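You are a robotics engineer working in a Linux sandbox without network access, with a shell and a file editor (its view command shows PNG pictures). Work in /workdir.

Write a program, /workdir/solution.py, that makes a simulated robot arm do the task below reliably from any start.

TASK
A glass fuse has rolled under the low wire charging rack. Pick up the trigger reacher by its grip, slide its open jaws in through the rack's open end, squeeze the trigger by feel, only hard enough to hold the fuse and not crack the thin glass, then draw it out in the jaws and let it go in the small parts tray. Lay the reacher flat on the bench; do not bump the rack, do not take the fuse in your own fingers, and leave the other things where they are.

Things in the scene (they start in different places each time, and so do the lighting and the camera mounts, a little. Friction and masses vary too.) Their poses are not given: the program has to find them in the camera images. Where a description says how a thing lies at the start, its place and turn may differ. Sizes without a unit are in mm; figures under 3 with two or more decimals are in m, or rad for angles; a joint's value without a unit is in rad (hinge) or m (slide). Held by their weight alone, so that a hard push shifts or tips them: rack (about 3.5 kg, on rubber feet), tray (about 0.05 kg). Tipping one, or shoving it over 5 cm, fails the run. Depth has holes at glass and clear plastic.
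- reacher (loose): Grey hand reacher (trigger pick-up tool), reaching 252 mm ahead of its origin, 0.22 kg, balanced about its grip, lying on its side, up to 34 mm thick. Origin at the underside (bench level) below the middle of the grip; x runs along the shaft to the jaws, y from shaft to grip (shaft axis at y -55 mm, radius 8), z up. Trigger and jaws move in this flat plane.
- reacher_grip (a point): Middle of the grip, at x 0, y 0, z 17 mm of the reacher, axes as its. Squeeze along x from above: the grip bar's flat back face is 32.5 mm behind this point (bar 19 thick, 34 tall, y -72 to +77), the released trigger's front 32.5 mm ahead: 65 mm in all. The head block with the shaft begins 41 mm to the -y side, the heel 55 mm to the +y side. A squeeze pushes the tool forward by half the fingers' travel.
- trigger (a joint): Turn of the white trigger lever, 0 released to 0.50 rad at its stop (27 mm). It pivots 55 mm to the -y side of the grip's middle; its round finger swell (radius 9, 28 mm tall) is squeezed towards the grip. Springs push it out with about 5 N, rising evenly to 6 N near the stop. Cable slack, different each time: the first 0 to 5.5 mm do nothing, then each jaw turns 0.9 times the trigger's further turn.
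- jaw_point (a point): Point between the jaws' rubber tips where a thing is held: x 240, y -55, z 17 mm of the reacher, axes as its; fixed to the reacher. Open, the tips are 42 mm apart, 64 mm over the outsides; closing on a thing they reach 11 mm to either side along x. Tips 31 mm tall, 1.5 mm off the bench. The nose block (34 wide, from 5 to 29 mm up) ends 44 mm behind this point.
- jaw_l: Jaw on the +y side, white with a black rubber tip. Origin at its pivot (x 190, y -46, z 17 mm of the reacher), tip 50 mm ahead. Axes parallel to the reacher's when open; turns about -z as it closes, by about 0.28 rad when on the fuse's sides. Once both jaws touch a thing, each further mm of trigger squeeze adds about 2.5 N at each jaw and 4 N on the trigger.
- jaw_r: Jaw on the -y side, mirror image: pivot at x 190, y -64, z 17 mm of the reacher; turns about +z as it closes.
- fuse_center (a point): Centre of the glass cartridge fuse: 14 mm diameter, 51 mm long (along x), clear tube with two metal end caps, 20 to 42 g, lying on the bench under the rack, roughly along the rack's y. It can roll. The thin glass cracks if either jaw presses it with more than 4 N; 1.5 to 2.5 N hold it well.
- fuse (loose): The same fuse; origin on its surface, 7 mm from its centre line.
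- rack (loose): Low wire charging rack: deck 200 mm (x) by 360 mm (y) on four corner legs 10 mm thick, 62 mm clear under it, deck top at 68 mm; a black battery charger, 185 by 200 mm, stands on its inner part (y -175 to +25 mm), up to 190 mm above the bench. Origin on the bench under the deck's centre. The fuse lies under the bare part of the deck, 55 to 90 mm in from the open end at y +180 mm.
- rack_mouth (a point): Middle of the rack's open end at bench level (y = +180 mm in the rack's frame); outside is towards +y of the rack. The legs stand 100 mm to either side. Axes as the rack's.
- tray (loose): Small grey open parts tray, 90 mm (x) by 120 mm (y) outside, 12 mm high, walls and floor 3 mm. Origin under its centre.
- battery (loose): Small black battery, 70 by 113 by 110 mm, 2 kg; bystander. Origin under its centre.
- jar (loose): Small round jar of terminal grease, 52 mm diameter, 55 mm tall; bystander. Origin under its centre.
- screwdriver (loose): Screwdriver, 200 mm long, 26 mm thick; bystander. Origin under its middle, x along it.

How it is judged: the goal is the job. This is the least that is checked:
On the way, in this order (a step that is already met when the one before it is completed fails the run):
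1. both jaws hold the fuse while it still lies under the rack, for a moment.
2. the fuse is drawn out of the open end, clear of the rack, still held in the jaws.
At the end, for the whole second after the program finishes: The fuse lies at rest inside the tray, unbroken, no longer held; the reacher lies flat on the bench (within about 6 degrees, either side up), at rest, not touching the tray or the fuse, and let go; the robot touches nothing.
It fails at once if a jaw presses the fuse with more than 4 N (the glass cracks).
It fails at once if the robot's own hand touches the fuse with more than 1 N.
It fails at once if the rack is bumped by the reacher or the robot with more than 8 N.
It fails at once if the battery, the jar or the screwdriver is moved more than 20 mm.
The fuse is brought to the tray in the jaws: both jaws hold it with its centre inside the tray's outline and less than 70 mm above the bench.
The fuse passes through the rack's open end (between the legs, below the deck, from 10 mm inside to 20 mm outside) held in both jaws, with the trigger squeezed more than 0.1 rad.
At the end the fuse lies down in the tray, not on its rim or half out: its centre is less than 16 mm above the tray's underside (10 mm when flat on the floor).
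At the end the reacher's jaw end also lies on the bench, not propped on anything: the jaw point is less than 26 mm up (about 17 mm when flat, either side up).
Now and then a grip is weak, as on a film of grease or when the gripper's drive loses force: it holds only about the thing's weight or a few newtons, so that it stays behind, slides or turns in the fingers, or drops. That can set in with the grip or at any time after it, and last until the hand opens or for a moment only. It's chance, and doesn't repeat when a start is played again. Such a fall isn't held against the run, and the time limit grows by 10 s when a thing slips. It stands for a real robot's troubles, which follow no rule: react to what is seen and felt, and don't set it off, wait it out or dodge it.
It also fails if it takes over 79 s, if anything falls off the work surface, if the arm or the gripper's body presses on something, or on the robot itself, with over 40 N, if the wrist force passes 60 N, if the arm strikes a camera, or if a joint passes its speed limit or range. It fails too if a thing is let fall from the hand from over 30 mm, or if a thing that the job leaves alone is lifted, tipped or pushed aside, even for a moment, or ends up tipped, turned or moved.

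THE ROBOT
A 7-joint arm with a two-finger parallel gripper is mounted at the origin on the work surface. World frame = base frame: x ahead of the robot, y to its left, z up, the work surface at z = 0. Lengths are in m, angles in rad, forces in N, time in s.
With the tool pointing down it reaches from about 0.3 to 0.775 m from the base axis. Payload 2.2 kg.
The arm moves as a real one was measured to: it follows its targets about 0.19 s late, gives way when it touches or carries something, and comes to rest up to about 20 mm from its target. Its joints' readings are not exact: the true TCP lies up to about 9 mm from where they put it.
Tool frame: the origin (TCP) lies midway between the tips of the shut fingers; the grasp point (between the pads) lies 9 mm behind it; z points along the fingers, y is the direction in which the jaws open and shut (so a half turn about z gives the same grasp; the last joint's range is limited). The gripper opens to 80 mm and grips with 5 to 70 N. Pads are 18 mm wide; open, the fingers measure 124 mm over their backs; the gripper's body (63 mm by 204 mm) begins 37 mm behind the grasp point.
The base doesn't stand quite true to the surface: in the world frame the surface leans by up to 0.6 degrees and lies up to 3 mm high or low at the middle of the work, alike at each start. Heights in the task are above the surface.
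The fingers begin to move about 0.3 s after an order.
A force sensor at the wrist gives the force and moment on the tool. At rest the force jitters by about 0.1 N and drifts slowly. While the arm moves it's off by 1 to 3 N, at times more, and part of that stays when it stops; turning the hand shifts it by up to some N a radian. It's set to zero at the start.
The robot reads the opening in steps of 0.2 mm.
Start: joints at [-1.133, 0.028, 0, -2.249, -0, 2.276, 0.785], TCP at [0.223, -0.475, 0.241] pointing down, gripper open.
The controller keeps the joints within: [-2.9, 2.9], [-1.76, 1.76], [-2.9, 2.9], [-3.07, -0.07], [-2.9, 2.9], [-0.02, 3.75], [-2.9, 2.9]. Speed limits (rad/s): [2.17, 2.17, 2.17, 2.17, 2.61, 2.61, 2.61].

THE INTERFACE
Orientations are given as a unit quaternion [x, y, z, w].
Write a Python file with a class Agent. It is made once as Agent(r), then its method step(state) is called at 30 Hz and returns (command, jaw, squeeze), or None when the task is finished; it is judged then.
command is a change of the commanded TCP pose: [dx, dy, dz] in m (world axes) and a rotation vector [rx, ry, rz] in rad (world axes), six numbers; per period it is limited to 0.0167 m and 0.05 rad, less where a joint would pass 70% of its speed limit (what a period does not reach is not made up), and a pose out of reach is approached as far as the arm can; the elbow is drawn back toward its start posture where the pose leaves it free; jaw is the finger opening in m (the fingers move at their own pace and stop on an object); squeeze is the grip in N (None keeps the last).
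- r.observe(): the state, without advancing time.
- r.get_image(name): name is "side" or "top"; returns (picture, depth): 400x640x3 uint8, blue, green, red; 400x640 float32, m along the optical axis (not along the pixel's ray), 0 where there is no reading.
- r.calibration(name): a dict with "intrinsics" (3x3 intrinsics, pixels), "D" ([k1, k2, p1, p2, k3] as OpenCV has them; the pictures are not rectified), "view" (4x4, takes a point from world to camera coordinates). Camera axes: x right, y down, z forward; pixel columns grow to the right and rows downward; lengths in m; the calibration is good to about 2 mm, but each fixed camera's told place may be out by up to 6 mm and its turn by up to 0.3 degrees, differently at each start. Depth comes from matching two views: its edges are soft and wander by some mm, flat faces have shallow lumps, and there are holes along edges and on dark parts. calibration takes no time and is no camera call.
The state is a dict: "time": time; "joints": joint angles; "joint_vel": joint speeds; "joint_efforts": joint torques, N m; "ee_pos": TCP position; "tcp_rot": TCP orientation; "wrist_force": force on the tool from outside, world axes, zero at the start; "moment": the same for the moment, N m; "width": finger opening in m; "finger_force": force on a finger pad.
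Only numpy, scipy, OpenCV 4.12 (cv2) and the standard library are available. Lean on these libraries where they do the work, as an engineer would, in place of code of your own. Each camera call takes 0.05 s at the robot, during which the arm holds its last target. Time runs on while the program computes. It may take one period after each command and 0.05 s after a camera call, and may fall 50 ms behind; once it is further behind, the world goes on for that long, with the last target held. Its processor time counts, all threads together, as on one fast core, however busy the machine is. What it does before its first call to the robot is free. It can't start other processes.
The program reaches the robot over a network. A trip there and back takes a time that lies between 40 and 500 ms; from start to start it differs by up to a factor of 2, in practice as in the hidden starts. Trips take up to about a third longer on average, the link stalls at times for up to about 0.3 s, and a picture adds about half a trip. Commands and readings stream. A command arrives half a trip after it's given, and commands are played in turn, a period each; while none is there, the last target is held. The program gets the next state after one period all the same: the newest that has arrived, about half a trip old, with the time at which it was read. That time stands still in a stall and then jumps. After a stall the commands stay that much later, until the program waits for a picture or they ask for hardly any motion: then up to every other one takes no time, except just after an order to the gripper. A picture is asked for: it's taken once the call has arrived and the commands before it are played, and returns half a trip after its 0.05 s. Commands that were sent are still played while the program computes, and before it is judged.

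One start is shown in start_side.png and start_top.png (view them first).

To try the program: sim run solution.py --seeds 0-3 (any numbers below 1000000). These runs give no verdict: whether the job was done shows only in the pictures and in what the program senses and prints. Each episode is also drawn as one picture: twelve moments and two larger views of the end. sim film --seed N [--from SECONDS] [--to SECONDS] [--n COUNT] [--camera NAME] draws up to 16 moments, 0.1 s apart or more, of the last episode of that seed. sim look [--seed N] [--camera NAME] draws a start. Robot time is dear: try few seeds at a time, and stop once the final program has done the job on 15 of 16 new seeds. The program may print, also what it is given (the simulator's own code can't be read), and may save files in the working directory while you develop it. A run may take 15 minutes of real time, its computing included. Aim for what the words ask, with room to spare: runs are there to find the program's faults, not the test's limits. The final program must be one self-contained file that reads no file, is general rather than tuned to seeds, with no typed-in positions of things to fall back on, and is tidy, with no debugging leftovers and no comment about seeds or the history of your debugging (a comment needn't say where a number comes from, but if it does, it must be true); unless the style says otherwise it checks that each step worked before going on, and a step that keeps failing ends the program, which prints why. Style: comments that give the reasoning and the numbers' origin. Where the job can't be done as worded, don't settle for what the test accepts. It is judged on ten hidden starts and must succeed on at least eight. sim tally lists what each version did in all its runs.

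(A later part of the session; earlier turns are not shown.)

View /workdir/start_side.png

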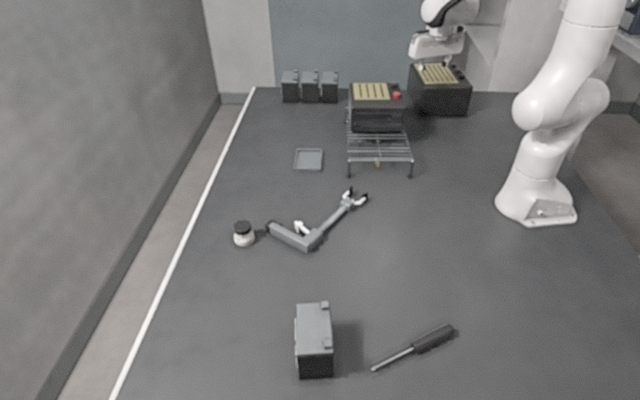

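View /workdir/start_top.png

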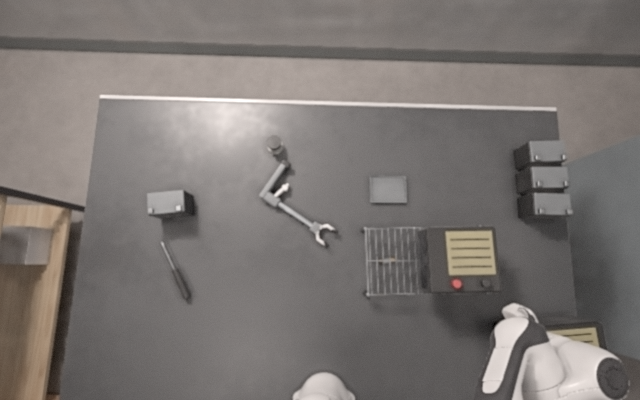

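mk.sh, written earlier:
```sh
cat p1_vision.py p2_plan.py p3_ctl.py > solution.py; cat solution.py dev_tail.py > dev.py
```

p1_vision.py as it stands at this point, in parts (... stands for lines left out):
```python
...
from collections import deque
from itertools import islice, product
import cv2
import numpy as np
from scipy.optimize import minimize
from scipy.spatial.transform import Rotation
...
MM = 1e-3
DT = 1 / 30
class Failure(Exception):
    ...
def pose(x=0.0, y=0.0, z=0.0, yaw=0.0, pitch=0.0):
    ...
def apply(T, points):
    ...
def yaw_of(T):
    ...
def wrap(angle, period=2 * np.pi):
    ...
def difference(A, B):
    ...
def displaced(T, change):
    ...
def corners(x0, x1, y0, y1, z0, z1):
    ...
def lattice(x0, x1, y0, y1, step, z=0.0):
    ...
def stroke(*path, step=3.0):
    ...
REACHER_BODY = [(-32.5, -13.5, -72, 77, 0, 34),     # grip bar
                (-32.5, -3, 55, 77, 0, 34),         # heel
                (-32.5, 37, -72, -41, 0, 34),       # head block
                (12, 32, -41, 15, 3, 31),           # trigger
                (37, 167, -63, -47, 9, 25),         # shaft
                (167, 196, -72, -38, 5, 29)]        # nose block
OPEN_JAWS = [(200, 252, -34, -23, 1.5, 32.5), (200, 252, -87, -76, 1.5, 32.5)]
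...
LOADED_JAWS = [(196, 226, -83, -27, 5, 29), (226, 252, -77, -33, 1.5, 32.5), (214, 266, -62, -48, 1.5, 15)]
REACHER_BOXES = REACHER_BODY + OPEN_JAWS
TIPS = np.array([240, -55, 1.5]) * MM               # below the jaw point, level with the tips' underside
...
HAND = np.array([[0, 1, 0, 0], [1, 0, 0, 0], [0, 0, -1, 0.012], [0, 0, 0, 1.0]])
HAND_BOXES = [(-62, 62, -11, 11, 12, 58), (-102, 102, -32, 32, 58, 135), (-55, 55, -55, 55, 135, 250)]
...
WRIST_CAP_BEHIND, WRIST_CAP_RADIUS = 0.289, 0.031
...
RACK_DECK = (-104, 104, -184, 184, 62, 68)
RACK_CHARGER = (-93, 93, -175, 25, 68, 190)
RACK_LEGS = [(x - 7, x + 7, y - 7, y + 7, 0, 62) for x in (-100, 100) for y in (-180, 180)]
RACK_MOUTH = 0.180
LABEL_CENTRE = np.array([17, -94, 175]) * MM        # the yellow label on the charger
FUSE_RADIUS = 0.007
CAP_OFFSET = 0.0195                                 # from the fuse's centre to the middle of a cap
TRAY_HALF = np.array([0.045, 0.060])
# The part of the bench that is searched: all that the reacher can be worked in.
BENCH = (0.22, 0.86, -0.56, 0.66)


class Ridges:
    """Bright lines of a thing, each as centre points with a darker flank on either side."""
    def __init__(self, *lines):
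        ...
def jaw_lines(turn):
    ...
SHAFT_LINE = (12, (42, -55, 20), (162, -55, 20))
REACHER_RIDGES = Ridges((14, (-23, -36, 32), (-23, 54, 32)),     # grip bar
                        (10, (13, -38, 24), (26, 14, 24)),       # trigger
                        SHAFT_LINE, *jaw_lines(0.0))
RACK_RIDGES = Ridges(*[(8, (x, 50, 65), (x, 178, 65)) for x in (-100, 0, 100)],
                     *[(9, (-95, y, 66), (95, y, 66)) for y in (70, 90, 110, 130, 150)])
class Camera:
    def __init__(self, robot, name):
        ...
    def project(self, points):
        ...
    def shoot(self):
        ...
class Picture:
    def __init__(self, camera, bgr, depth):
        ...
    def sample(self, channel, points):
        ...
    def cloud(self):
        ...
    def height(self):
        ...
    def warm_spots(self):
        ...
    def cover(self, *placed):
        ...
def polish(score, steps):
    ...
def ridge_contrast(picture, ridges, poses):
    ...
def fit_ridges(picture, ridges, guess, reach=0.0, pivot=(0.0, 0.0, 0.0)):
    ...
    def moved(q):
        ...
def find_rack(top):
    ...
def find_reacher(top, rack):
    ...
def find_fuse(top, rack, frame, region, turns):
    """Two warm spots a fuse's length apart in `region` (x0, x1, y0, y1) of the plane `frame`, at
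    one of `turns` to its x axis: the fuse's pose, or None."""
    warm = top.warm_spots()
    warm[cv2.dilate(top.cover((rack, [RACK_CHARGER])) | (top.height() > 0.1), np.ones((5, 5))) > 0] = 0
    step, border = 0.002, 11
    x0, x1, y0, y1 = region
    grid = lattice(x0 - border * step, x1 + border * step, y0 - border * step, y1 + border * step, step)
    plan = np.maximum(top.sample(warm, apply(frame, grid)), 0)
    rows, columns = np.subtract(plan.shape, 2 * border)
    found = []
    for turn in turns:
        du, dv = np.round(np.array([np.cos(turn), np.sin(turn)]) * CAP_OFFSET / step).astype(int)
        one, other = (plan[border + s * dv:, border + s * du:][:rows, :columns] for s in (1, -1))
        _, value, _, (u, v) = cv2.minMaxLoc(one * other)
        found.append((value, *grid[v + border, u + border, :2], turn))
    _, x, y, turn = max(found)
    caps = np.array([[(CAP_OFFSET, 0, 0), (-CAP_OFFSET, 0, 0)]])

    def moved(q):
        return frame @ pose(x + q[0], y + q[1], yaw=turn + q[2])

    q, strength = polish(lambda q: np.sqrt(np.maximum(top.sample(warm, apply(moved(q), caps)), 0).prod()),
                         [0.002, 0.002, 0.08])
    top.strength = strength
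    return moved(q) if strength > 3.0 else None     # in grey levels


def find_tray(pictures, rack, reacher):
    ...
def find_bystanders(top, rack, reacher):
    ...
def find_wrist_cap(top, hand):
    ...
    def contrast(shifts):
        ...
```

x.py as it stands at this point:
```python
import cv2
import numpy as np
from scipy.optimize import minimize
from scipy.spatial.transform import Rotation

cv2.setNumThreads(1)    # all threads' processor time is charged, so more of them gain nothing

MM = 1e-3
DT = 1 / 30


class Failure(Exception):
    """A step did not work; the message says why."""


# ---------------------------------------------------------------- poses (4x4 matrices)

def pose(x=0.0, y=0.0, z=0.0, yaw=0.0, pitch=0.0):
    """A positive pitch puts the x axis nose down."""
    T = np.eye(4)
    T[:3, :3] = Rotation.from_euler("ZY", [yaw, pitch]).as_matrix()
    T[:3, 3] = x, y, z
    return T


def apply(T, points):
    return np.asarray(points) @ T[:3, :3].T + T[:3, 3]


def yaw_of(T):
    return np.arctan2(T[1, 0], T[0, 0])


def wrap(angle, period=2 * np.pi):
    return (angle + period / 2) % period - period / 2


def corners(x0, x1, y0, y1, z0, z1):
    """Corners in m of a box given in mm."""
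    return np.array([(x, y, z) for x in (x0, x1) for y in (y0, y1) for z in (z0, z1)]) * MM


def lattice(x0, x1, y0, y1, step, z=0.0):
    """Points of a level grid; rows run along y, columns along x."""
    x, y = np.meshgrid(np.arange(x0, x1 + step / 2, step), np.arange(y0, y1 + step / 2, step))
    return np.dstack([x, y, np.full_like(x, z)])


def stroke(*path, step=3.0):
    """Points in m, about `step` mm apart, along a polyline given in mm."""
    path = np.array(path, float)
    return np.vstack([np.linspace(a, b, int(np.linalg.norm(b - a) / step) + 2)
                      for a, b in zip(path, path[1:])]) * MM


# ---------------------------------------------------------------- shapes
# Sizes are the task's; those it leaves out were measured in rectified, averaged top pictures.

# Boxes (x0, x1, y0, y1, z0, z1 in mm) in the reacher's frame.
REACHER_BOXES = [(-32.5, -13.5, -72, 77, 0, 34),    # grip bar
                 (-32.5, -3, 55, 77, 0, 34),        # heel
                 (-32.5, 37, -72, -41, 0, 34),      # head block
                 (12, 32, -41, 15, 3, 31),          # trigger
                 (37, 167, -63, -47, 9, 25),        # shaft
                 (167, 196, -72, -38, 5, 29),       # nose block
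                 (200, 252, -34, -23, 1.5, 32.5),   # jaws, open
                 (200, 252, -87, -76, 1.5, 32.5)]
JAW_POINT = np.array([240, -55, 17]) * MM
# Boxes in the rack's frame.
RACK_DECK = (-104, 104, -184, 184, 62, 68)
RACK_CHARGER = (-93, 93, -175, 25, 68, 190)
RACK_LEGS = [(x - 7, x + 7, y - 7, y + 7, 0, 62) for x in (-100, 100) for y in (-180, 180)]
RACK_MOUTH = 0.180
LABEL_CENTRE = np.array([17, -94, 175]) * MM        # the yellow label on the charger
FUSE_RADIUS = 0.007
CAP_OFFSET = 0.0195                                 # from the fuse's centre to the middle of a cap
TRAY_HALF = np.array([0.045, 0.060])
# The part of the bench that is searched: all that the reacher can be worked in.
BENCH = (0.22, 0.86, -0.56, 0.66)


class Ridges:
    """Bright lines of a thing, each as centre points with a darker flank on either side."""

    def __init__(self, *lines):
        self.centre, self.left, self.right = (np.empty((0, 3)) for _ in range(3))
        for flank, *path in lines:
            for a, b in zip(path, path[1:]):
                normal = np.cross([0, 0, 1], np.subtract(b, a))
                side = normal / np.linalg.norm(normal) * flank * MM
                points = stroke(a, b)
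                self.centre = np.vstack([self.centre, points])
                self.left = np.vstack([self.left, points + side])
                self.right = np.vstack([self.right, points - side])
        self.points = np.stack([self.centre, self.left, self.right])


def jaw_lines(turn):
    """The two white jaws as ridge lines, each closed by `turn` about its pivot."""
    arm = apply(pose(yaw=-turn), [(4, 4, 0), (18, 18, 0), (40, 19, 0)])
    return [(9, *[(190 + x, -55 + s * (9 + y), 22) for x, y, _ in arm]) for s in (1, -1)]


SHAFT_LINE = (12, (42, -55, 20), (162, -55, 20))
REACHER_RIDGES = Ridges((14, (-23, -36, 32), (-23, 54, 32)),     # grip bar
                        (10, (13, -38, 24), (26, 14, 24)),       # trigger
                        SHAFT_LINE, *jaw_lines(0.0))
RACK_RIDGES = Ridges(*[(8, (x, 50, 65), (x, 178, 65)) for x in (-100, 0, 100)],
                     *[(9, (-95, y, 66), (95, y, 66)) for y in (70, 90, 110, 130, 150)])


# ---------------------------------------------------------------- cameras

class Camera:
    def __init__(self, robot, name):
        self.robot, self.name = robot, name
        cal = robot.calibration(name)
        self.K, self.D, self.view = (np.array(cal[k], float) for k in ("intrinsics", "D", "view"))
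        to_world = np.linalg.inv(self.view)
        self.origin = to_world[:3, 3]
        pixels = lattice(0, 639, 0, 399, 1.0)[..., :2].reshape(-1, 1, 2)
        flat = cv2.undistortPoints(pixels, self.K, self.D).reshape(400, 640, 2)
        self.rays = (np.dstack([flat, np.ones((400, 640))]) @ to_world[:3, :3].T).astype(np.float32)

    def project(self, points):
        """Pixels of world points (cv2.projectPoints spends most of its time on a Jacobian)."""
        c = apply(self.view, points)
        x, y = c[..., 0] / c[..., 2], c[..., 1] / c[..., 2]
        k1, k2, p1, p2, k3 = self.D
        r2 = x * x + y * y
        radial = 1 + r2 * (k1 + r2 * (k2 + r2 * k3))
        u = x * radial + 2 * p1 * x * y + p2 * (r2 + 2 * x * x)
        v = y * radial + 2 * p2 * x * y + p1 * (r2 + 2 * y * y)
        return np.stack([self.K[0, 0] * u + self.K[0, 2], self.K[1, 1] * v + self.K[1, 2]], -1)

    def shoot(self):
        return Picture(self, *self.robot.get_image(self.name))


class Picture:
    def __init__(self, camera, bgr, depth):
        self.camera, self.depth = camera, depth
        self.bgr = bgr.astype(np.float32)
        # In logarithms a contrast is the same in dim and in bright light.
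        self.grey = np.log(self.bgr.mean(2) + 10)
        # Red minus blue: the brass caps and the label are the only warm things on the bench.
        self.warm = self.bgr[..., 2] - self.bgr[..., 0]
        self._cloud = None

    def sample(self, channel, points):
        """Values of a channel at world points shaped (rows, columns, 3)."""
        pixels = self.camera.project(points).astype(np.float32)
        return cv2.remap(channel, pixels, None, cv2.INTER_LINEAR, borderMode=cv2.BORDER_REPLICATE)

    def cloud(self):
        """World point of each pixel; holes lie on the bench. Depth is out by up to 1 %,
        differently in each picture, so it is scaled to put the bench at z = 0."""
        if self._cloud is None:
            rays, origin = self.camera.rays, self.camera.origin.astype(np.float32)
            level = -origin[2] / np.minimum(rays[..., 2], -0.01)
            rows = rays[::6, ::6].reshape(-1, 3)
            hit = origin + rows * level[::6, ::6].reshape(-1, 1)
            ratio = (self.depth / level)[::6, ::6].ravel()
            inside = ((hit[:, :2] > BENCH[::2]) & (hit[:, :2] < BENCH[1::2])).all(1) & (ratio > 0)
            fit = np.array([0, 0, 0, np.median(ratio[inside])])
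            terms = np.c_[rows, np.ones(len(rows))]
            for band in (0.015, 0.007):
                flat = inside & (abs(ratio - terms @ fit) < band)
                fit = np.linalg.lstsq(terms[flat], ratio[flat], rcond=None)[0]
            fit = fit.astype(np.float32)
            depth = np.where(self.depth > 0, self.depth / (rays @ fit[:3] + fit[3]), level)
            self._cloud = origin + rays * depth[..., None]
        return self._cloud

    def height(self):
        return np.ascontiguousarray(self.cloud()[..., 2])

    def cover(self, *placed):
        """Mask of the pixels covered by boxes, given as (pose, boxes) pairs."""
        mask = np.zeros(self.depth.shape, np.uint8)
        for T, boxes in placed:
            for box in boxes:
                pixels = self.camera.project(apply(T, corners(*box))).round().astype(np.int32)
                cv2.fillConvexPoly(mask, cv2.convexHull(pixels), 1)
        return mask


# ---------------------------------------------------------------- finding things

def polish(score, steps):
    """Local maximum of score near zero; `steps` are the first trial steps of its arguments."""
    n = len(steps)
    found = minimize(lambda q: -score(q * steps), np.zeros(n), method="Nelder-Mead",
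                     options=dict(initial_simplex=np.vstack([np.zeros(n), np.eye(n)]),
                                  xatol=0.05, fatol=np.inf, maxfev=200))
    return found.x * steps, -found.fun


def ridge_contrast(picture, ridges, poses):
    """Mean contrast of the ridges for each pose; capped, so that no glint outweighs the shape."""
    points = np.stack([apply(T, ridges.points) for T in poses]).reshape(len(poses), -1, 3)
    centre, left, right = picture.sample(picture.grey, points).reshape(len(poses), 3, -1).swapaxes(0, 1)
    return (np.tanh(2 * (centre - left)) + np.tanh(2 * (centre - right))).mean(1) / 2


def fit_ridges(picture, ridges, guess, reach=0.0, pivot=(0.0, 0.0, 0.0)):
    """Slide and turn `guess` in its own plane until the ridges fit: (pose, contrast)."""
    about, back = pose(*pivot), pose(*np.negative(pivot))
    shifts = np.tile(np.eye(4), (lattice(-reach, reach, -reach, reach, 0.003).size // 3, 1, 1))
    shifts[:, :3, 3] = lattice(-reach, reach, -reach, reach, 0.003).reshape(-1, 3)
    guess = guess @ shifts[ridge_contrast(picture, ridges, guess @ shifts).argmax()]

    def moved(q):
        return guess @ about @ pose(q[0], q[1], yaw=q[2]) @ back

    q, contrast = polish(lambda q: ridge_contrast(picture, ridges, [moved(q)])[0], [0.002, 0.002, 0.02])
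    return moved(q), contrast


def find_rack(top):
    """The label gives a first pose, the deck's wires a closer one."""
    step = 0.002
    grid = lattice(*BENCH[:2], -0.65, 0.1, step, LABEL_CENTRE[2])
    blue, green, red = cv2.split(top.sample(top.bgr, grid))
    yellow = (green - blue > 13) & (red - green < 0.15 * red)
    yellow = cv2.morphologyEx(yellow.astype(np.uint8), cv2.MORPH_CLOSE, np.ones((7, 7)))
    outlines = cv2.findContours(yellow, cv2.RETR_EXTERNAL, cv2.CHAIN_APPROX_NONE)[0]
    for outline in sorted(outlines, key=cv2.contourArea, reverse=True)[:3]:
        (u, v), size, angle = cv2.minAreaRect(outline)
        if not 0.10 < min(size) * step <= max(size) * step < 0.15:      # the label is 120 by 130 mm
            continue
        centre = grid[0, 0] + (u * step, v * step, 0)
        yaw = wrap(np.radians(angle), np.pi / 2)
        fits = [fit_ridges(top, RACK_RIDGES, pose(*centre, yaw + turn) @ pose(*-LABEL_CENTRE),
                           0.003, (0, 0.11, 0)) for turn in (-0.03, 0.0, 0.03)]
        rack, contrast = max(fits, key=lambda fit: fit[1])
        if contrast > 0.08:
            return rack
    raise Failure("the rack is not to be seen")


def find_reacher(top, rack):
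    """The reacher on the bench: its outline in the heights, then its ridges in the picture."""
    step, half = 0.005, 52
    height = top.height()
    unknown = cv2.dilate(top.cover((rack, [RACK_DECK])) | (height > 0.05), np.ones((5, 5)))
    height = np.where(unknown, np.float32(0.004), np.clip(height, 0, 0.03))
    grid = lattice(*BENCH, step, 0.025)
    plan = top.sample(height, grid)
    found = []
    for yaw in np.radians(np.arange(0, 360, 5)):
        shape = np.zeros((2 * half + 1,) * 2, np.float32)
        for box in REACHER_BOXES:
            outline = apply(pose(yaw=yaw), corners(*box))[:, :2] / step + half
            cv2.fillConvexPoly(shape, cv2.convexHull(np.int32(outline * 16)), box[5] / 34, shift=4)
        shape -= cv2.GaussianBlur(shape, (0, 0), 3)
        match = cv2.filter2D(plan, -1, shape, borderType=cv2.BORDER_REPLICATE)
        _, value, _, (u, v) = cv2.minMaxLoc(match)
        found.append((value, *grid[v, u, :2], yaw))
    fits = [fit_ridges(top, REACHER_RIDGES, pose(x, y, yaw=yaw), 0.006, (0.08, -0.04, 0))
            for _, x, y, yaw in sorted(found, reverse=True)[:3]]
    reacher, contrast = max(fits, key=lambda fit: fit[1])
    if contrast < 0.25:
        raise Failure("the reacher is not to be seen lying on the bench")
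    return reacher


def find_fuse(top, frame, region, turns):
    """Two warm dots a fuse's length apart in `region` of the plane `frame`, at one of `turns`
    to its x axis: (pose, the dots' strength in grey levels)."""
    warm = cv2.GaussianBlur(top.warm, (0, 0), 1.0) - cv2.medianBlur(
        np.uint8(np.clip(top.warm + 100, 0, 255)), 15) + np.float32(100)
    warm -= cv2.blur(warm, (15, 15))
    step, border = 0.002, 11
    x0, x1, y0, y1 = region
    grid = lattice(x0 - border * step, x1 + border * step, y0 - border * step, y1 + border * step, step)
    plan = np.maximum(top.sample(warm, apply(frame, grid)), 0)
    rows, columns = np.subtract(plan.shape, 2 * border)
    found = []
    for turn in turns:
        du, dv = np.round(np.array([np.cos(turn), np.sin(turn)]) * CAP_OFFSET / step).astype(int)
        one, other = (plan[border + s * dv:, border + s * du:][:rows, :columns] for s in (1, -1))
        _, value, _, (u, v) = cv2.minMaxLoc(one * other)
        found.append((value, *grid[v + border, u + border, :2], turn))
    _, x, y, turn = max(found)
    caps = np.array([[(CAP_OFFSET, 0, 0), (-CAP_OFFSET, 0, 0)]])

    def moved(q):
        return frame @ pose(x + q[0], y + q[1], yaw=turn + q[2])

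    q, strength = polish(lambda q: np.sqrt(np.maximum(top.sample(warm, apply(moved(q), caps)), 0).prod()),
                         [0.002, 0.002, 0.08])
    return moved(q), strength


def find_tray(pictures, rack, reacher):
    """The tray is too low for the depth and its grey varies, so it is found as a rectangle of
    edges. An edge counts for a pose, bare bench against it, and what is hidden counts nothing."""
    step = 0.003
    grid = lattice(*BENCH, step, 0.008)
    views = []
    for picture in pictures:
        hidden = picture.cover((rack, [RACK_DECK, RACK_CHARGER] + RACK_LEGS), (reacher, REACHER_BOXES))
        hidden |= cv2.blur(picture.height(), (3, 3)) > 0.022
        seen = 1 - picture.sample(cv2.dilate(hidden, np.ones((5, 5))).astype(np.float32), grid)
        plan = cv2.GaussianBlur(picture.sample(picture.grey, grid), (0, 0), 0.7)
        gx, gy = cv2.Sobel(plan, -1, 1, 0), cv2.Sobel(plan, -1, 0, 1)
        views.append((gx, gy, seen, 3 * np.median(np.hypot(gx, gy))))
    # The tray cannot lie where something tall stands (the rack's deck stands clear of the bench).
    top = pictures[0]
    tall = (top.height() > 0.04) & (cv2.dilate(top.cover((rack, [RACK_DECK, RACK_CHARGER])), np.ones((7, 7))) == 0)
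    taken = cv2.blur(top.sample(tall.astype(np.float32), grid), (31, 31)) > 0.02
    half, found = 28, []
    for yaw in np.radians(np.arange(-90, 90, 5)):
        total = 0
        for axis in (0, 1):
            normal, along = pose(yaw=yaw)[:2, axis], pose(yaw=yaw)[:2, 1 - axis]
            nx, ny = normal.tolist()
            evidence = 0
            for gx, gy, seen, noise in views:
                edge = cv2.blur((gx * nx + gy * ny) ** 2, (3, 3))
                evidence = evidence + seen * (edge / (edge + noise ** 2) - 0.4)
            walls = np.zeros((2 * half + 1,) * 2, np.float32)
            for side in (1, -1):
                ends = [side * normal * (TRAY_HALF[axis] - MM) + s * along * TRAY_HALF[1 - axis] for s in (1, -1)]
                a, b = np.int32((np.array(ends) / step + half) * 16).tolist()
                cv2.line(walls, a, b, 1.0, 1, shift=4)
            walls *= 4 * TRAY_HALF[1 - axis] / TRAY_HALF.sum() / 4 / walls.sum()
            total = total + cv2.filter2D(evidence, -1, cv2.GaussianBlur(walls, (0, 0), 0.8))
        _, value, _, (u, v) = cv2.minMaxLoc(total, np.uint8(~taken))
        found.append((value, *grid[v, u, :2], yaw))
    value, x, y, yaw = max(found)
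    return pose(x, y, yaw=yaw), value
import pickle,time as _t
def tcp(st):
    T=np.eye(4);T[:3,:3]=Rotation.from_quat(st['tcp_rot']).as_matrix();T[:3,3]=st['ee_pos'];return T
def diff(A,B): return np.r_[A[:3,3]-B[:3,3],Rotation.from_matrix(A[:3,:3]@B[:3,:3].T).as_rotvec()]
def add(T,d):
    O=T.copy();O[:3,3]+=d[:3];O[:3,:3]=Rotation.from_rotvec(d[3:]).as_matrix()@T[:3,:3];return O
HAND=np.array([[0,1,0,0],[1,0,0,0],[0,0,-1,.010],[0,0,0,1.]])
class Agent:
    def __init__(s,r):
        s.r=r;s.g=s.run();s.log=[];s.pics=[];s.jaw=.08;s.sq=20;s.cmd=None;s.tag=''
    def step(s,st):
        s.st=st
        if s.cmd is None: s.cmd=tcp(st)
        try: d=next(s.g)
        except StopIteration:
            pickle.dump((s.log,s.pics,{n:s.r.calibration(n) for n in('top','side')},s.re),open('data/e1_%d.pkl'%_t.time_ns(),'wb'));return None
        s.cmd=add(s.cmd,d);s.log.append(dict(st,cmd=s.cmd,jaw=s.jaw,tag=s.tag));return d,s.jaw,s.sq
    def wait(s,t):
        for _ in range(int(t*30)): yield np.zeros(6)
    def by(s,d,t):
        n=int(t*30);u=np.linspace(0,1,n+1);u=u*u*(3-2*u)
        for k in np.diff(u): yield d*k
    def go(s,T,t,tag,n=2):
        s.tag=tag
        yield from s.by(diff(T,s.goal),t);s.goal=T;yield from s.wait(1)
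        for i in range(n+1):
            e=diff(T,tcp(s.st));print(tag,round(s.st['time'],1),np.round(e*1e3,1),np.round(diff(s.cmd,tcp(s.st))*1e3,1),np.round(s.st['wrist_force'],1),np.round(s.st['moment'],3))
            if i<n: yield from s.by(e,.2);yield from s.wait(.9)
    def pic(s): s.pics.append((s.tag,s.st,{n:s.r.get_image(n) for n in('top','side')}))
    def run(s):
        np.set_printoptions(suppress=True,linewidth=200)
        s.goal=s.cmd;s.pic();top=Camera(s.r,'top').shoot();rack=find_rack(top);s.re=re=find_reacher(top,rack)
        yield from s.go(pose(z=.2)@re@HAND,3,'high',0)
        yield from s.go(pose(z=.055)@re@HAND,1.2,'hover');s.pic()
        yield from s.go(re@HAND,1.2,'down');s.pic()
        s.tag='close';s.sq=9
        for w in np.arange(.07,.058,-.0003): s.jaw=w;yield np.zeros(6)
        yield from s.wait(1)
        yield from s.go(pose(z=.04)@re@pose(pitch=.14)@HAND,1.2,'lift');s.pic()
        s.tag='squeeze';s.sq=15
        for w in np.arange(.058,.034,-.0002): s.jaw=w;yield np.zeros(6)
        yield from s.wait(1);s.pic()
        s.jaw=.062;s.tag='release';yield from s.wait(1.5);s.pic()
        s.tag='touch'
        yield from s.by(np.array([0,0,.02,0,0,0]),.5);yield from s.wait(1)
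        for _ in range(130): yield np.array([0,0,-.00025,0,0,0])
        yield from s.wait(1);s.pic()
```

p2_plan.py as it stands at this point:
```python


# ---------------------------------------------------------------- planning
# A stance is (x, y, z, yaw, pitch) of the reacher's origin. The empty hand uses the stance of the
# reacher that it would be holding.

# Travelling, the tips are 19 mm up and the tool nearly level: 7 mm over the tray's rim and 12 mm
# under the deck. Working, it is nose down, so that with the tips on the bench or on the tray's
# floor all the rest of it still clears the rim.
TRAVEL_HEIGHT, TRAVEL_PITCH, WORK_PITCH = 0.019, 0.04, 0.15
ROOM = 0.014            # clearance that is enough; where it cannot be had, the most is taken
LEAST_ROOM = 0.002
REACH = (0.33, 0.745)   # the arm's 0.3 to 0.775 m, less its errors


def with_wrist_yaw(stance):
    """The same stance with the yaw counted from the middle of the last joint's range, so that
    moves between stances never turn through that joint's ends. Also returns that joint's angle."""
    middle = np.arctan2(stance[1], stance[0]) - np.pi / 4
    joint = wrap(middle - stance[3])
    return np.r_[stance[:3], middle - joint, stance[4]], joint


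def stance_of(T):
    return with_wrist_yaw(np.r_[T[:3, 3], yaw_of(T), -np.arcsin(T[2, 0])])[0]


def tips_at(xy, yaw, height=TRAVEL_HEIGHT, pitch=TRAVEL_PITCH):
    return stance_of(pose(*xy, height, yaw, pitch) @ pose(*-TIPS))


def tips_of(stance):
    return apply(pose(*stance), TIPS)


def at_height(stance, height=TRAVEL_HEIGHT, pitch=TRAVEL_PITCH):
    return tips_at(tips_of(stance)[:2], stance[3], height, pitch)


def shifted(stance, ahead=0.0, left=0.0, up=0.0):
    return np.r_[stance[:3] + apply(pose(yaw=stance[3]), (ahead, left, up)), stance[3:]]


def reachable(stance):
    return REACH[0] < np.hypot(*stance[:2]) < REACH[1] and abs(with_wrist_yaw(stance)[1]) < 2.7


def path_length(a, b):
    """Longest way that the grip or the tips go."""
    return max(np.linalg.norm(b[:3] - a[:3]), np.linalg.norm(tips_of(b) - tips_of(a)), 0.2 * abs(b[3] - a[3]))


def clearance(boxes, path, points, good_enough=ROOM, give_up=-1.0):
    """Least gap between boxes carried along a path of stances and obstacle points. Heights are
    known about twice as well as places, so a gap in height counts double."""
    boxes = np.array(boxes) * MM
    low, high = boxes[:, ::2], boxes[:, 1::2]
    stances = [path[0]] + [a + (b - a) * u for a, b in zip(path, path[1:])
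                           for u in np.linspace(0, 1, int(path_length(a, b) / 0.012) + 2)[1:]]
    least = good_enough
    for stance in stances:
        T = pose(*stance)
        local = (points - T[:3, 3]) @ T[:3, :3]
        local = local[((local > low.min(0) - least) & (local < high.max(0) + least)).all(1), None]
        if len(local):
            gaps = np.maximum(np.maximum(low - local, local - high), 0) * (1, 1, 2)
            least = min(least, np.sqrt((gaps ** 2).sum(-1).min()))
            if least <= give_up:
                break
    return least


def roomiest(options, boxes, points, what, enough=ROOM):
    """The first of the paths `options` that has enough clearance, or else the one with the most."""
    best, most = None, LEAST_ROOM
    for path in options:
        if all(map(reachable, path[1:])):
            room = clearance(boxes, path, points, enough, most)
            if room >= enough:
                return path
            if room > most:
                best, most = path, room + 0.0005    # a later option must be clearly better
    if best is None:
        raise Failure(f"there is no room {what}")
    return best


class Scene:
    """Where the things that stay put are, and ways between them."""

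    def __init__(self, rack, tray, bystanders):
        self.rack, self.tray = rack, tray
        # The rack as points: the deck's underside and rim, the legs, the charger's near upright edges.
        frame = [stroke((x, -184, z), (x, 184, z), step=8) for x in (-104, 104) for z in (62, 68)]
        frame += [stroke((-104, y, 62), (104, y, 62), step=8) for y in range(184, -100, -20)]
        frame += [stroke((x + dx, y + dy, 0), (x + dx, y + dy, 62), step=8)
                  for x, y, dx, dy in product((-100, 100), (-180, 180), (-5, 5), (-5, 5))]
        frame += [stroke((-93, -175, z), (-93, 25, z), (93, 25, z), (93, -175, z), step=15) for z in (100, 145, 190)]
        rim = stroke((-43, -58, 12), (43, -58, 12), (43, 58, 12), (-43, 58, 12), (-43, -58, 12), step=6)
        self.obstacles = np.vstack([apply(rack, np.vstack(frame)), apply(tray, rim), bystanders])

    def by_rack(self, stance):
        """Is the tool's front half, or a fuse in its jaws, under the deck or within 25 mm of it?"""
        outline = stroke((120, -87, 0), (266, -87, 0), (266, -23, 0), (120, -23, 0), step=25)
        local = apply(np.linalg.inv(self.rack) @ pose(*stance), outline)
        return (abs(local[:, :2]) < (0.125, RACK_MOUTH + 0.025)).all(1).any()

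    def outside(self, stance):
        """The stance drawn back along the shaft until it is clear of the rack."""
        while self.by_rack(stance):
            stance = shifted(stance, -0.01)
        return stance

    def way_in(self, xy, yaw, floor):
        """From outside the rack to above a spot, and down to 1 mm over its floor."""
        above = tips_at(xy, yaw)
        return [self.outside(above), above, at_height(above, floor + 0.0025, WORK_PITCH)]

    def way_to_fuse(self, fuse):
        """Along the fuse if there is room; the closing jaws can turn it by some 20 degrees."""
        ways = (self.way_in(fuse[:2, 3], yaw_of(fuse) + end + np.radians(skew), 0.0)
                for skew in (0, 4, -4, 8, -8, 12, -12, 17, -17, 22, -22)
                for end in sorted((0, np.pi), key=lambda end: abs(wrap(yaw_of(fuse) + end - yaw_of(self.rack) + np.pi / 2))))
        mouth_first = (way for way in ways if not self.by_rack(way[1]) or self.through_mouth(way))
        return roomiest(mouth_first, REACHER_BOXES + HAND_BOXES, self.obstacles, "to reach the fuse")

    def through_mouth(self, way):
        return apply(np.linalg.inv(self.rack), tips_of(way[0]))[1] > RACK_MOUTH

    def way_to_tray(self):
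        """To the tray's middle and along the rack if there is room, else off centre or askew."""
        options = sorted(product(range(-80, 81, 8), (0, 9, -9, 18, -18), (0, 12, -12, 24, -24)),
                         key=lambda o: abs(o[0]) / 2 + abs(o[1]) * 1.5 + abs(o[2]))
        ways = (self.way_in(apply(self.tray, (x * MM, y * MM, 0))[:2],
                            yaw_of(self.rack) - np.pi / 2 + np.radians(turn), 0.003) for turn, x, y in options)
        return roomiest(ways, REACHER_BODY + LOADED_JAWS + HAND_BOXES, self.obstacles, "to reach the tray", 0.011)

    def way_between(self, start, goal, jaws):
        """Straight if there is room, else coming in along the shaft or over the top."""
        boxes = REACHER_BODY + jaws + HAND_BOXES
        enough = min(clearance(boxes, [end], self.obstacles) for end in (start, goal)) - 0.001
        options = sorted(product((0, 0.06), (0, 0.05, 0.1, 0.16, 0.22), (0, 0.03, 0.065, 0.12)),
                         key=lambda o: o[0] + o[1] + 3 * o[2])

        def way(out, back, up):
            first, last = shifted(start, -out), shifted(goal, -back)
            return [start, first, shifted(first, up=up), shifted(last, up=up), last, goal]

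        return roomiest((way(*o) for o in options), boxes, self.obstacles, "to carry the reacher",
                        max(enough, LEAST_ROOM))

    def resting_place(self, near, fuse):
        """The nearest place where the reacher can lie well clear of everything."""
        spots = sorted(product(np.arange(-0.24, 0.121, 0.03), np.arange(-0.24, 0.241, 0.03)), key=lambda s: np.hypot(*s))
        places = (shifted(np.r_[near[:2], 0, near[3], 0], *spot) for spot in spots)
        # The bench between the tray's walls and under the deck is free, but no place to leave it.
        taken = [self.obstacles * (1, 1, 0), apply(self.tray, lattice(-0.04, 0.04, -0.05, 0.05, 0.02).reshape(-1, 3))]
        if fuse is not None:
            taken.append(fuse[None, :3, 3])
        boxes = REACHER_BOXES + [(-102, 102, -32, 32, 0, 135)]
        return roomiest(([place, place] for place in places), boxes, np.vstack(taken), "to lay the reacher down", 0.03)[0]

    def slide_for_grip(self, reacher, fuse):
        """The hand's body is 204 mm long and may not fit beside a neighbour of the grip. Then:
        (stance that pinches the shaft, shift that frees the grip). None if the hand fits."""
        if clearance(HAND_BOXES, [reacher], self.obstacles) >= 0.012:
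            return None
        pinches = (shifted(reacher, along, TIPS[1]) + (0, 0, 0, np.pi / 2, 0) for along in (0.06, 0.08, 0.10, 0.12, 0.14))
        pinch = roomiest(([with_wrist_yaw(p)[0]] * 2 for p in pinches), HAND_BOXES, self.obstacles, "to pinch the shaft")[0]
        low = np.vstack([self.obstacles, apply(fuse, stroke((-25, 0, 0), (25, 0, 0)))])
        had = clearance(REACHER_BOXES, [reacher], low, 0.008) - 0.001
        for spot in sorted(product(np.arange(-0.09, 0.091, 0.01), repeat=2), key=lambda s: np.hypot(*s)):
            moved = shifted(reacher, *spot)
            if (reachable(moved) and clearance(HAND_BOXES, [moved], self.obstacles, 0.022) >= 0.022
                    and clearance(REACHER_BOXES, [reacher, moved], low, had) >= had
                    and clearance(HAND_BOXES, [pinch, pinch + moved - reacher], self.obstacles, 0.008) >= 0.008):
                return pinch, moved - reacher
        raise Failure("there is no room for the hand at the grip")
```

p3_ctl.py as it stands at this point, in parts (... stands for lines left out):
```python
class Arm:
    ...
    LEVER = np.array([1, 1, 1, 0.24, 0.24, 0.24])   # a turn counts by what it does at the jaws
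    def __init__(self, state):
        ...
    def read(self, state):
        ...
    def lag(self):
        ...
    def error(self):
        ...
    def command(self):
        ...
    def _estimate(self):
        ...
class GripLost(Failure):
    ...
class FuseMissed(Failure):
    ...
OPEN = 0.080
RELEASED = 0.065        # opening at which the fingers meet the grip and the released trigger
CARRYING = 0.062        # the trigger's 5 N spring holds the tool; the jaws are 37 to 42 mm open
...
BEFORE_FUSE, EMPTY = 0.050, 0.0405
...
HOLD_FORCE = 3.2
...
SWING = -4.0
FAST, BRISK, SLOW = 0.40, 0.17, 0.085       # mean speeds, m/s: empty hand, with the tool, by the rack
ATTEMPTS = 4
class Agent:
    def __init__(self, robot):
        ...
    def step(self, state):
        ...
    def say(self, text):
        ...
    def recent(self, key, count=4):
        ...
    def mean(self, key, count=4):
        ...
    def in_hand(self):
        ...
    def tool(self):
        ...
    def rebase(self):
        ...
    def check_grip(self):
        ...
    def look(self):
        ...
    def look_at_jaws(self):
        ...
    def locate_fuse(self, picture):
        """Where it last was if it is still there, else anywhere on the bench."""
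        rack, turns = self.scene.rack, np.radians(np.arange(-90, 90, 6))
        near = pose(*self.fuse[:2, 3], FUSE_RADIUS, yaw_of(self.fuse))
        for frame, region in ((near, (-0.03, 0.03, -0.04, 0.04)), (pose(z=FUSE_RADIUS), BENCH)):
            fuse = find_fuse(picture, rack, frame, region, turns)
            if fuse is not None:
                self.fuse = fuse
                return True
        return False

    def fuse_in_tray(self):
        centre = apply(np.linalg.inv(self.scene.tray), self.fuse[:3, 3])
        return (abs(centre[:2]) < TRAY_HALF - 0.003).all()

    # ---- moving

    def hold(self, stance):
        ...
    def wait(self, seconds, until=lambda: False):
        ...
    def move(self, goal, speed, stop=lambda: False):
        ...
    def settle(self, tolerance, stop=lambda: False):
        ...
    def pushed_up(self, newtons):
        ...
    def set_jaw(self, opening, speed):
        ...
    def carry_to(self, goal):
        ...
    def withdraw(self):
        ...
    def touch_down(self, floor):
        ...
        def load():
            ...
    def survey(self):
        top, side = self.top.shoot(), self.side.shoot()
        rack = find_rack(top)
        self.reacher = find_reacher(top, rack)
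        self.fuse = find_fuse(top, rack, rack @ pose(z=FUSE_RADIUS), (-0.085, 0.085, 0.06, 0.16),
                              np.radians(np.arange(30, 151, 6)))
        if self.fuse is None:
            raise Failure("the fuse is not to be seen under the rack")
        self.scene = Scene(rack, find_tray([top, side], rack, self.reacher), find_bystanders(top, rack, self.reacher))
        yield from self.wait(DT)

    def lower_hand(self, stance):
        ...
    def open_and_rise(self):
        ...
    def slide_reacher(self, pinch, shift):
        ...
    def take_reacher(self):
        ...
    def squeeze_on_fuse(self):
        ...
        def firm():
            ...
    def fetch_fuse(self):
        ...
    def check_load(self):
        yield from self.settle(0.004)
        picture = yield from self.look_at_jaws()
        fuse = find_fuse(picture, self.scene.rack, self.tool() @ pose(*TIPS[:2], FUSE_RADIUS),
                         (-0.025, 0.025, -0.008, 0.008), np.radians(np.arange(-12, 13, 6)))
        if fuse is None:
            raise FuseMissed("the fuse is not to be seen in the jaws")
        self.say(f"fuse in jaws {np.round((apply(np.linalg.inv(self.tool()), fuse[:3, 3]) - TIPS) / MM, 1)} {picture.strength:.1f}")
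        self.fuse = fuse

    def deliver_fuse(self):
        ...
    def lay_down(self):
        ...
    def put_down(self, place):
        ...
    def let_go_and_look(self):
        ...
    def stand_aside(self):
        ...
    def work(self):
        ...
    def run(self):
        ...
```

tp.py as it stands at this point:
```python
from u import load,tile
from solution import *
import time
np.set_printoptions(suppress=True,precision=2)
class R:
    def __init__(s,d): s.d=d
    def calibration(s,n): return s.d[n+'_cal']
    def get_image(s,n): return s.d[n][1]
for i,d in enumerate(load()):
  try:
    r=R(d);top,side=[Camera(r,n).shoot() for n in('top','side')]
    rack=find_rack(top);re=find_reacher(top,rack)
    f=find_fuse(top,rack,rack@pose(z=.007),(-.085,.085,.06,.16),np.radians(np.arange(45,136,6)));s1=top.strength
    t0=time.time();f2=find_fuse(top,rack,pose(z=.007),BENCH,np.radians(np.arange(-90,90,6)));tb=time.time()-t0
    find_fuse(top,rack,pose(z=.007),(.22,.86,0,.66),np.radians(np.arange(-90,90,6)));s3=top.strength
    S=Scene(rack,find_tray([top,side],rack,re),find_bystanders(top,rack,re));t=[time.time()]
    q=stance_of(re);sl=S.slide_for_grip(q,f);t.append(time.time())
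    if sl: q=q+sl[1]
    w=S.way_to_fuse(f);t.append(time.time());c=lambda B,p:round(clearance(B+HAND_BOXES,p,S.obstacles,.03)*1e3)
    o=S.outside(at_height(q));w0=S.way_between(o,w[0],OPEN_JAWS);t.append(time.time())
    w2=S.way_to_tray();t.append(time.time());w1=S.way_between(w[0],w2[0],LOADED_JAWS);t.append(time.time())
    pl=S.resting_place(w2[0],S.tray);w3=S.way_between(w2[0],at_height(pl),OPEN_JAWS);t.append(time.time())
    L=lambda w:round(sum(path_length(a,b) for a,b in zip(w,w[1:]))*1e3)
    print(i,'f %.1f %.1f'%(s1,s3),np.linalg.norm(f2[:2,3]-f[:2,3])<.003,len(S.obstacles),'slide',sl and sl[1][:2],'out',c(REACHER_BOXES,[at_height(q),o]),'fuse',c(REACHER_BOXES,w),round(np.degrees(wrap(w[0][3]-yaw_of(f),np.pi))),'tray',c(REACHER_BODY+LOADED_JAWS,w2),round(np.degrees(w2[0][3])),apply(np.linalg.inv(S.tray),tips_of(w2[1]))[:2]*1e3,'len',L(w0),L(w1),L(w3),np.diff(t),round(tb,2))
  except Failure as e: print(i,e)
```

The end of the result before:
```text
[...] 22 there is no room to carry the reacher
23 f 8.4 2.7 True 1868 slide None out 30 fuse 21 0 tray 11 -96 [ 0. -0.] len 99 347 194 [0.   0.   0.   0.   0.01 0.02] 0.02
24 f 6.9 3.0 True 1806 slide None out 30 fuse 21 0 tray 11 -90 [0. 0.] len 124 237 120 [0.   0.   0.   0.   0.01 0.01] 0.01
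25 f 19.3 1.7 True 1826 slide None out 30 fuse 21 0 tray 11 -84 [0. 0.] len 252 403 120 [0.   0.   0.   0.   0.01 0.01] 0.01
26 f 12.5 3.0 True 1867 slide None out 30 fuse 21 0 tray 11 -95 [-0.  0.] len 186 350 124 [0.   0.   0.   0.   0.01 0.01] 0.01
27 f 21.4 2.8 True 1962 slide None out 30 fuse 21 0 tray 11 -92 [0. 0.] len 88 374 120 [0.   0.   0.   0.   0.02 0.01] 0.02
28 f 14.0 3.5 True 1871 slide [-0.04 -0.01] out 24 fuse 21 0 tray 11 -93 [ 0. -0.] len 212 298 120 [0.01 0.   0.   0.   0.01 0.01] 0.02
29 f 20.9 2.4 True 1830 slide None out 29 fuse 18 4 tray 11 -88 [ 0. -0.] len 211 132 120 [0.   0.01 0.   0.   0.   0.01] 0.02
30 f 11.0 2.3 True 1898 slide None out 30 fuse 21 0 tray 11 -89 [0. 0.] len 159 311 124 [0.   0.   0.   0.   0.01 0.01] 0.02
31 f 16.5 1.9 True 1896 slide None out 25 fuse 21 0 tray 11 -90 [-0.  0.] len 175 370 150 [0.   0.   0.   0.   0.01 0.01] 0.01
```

```bash
cd /workdir; python3 - <<'E'
s=open('p1_vision.py').read()
s=s.replace('''    top.strength = strength
    return moved(q) if strength > 3.0 else None     # in grey levels
''','''    return moved(q), strength
''').replace("the fuse's pose, or None.","the fuse's pose and the spots' strength in grey levels.")
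s=s.replace("TRAY_HALF = np","FUSE_SEEN = 3.0                                     # least strength of its caps; 5 to 22 were measured\nTRAY_HALF = np")
open('p1_vision.py','w').write(s)
s=open('p2_plan.py').read()
s=s.replace('"to reach the tray", 0.011','"to reach the tray", 0.009')
s=s.replace('''        above = tips_at(xy, yaw)
''','''        above = tips_at(xy, yaw)
        if not self.by_rack(above):
            above = shifted(above, up=0.01)
''')
open('p2_plan.py','w').write(s)
s=open('p3_ctl.py').read()
a=s.index('        for frame, region in ((near');b=s.index('    def fuse_in_tray')
s=s[:a]+'''        here = find_fuse(picture, rack, near, (-0.03, 0.03, -0.04, 0.04), turns)
        anywhere = find_fuse(picture, rack, pose(z=FUSE_RADIUS), BENCH, turns)
        fuse, strength = here if here[1] > 0.6 * anywhere[1] else anywhere
        if strength > FUSE_SEEN:
            self.fuse = fuse
        return strength > FUSE_SEEN

'''+s[b:]
s=s.replace("self.fuse = find_fuse(top,","self.fuse, strength = find_fuse(top,").replace('''        if self.fuse is None:
''','''        if strength < FUSE_SEEN:
''').replace("        fuse = find_fuse(picture, self.scene.rack, self.tool()","        fuse, strength = find_fuse(picture, self.scene.rack, self.tool()").replace('''        if fuse is None:
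            raise FuseM''','''        if strength < FUSE_SEEN:
            raise FuseM''').replace("picture.strength","strength")
open('p3_ctl.py','w').write(s)
s=open('tp.py').read()
s=s.replace("f=find_fuse(","f,s1=find_fuse(").replace(";s1=top.strength","").replace("f2=find","f2,_=find").replace("    find_fuse(top,rack,pose(z=.007),(.22","    _,s3=find_fuse(top,rack,pose(z=.007),(.22").replace(";s3=top.strength","").replace("print(i,e)","print(i,e,q,o,w,w2,pl,c(REACHER_BOXES,[o]),c(REACHER_BOXES,w[:1]),c(REACHER_BODY+LOADED_JAWS,w[:1]),c(REACHER_BOXES,w2[:1]));import traceback;traceback.print_exc()")
open('tp.py','w').write(s)
E
sh mk.sh; python3 tp.py 2>&1| grep -v '^[0-9]* f '; sim run dev.py --seeds 0-2
```

```text
Traceback (most recent call last):
  File "/workdir/tp.py", line 20, in <module>
    o=S.outside(at_height(q));w0=S.way_between(o,w[0],OPEN_JAWS);t.append(time.time())
                                 ~~~~~~~~~~~~~^^^^^^^^^^^^^^^^^^
  File "/workdir/solution.py", line 550, in way_between
    return roomiest((way(*o) for o in options), boxes, self.obstacles, "to carry the reacher",
  File "/workdir/solution.py", line 483, in roomiest
    raise Failure(f"there is no room {what}")
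solution.Failure: there is no room to carry the reacher
22 there is no room to carry the reacher [ 0.59  0.18  0.   -1.86 -0.  ] [ 0.59  0.18  0.03 -1.86  0.04] [array([ 0.75,  0.08,  0.03, -2.03,  0.04]), array([ 0.69, -0.04,  0.03, -2.03,  0.04]), array([ 0.69, -0.04,  0.04, -2.03,  0.15])] [array([ 0.64,  0.18,  0.04, -1.42,  0.04]), array([ 0.64,  0.18,  0.04, -1.42,  0.04]), array([ 0.64,  0.18,  0.04, -1.42,  0.15])] [ 0.52  0.16  0.   -1.42  0.  ] 30 15 16 30
seed 0: ran (79.06 s, 0.59 s of it while the program computed)
  peaks (forces smoothed over 0.04 s; joint_speed as a share of its limit): {'wrist_N': 2.78, 'joint_speed': 0.61}
  printed:
    log 40496987
      8.3 s  holding the reacher with 5.0 N
     12.4 s  jaws seen -3 mm ahead, -5 mm left, -4 mm up, contrast 0.81 off [4.3 0.1 0. ]
     17.6 s  touched -3.5 mm above the expected height
     19.3 s  load 0.010
     22.7 s  holding the fuse at 43.3 mm with about 1.9 N a jaw
     23.3 s  trouble: the jaws have lost the fuse
     26.9 s  jaws seen 1 mm ahead, 9 mm left, 3 mm up, contrast 0.82 off [3.1 0.2 3.5]
     28.2 s  jaws seen 0 mm ahead, 0 mm left, 1 mm up, contrast 0.82 off [ 3.1 -0.2  3.5]
     33.7 s  touched -1.4 mm above the expected height
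     35.7 s  load 0.018
     40.6 s  trouble: the jaws closed on nothing (38.6 mm, 6.1 N)
     46.6 s  jaws seen 1 mm ahead, 2 mm left, 4 mm up, contrast 0.81 off [ 2.9 -0.8  4.9]
     48.2 s  jaws seen -1 mm ahead, 0 mm left, 3 mm up, contrast 0.81 off [ 3.2 -0.4  4.9]
     52.8 s  touched 2.7 mm above the expected height
     54.1 s  load -0.001
     58.8 s  trouble: the jaws closed on nothing (38.6 mm, 6.2 N)
     63.5 s  jaws seen 1 mm ahead, 2 mm left, 5 mm up, contrast 0.83 off [ 3.4 -0.5  2.2]
     65.4 s  jaws seen -0 mm ahead, -2 mm left, 3 mm up, contrast 0.83 off [4.5 0.5 2.2]
     70.7 s  touched 0.9 mm above the expected height
     72.6 s  load 0.009
     77.4 s  trouble: the jaws closed on nothing (38.5 mm, 6.0 N)
     77.4 s  giving up: 4 attempts failed, the last because the jaws closed on nothing (38.5 mm, 6.0 N)
    lag 13
seed 1: ran (77.68 s, 0.62 s of it while the program computed)
  peaks (forces smoothed over 0.04 s; joint_speed as a share of its limit): {'wrist_N': 2.75, 'joint_speed': 0.44}
  printed:
    log 89494154
      8.4 s  holding the reacher with 5.6 N
     13.2 s  jaws seen -5 mm ahead, -3 mm left, -1 mm up, contrast 0.77 off [-4.7  6.5  0. ]
     19.2 s  touched -5.7 mm above the expected height
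     21.1 s  load 0.003
     23.9 s  holding the fuse at 46.5 mm with about 1.9 N a jaw
     24.5 s  trouble: the jaws have lost the fuse
     28.6 s  jaws seen 3 mm ahead, 10 mm left, 2 mm up, contrast 0.76 off [-5.9  6.3  5.7]
     30.1 s  jaws seen -0 mm ahead, -0 mm left, 5 mm up, contrast 0.77 off [-5.5  6.8  5.7]
     35.1 s  touched 1.8 mm above the expected height
     37.1 s  load 0.046
     39.9 s  holding the fuse at 46.2 mm with about 1.9 N a jaw
     40.5 s  trouble: the jaws have lost the fuse
     44.5 s  jaws seen 1 mm ahead, 1 mm left, 6 mm up, contrast 0.76 off [-5.1  6.1  3.9]
     45.5 s  jaws seen 0 mm ahead, 0 mm left, 5 mm up, contrast 0.76 off [-5.3  7.   3.9]
     50.4 s  touched 1.7 mm above the expected height
     52.4 s  load 0.062
     54.3 s  load 0.033
     57.1 s  holding the fuse at 46.0 mm with about 2.0 N a jaw
     57.6 s  trouble: the jaws have lost the fuse
     61.6 s  jaws seen -0 mm ahead, -1 mm left, 5 mm up, contrast 0.75 off [-4.9  6.1  2.2]
     62.6 s  jaws seen -0 mm ahead, 0 mm left, 9 mm up, contrast 0.75 off [-4.8  6.8  2.2]
     68.1 s  touched 2.4 mm above the expected height
     70.3 s  load 0.097
     72.3 s  load 0.014
     75.2 s  holding the fuse at 45.5 mm with about 2.0 N a jaw
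     75.8 s  trouble: the jaws have lost the fuse
     75.8 s  giving up: 4 attempts failed, the last because the jaws have lost the fuse
    lag 21
seed 2: ran (48.71 s, 0.6 s of it while the program computed)
  peaks (forces smoothed over 0.04 s; joint_speed as a share of its limit): {'wrist_N': 3.4, 'joint_speed': 0.5}
  printed:
    log 43669019
      8.3 s  holding the reacher with 5.6 N
     12.2 s  jaws seen -1 mm ahead, -6 mm left, -3 mm up, contrast 0.79 off [4.3 0.6 0. ]
     17.2 s  touched 1.5 mm above the expected height
     19.0 s  load 0.013
     21.9 s  holding the fuse at 46.9 mm with about 1.9 N a jaw
     27.0 s  jaws seen -3 mm ahead, -4 mm left, -2 mm up, contrast 0.77 off [ 4.8  2.  -1.5]
     27.0 s  fuse in jaws [-0.4 -1.   5.5] 14.8
     29.7 s  jaws seen 0 mm ahead, 1 mm left, -3 mm up, contrast 0.76 off [ 4.8  1.6 -1.5]
     29.7 s  fuse in jaws [-0.7 -1.   5.5] 16.2
     33.4 s  touched 1.1 mm above the expected height
     35.2 s  load 0.111
     36.9 s  load 0.012
     39.8 s  let the fuse go
     44.8 s  landed at -1.9
     47.0 s  done
    lag 11
seed 0 drawn, picture: /workdir/pics/film_38_0.png
seed 1 drawn, picture: /workdir/pics/film_38_1.png
seed 2 drawn, picture: /workdir/pics/film_38_2.png
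3 run
```

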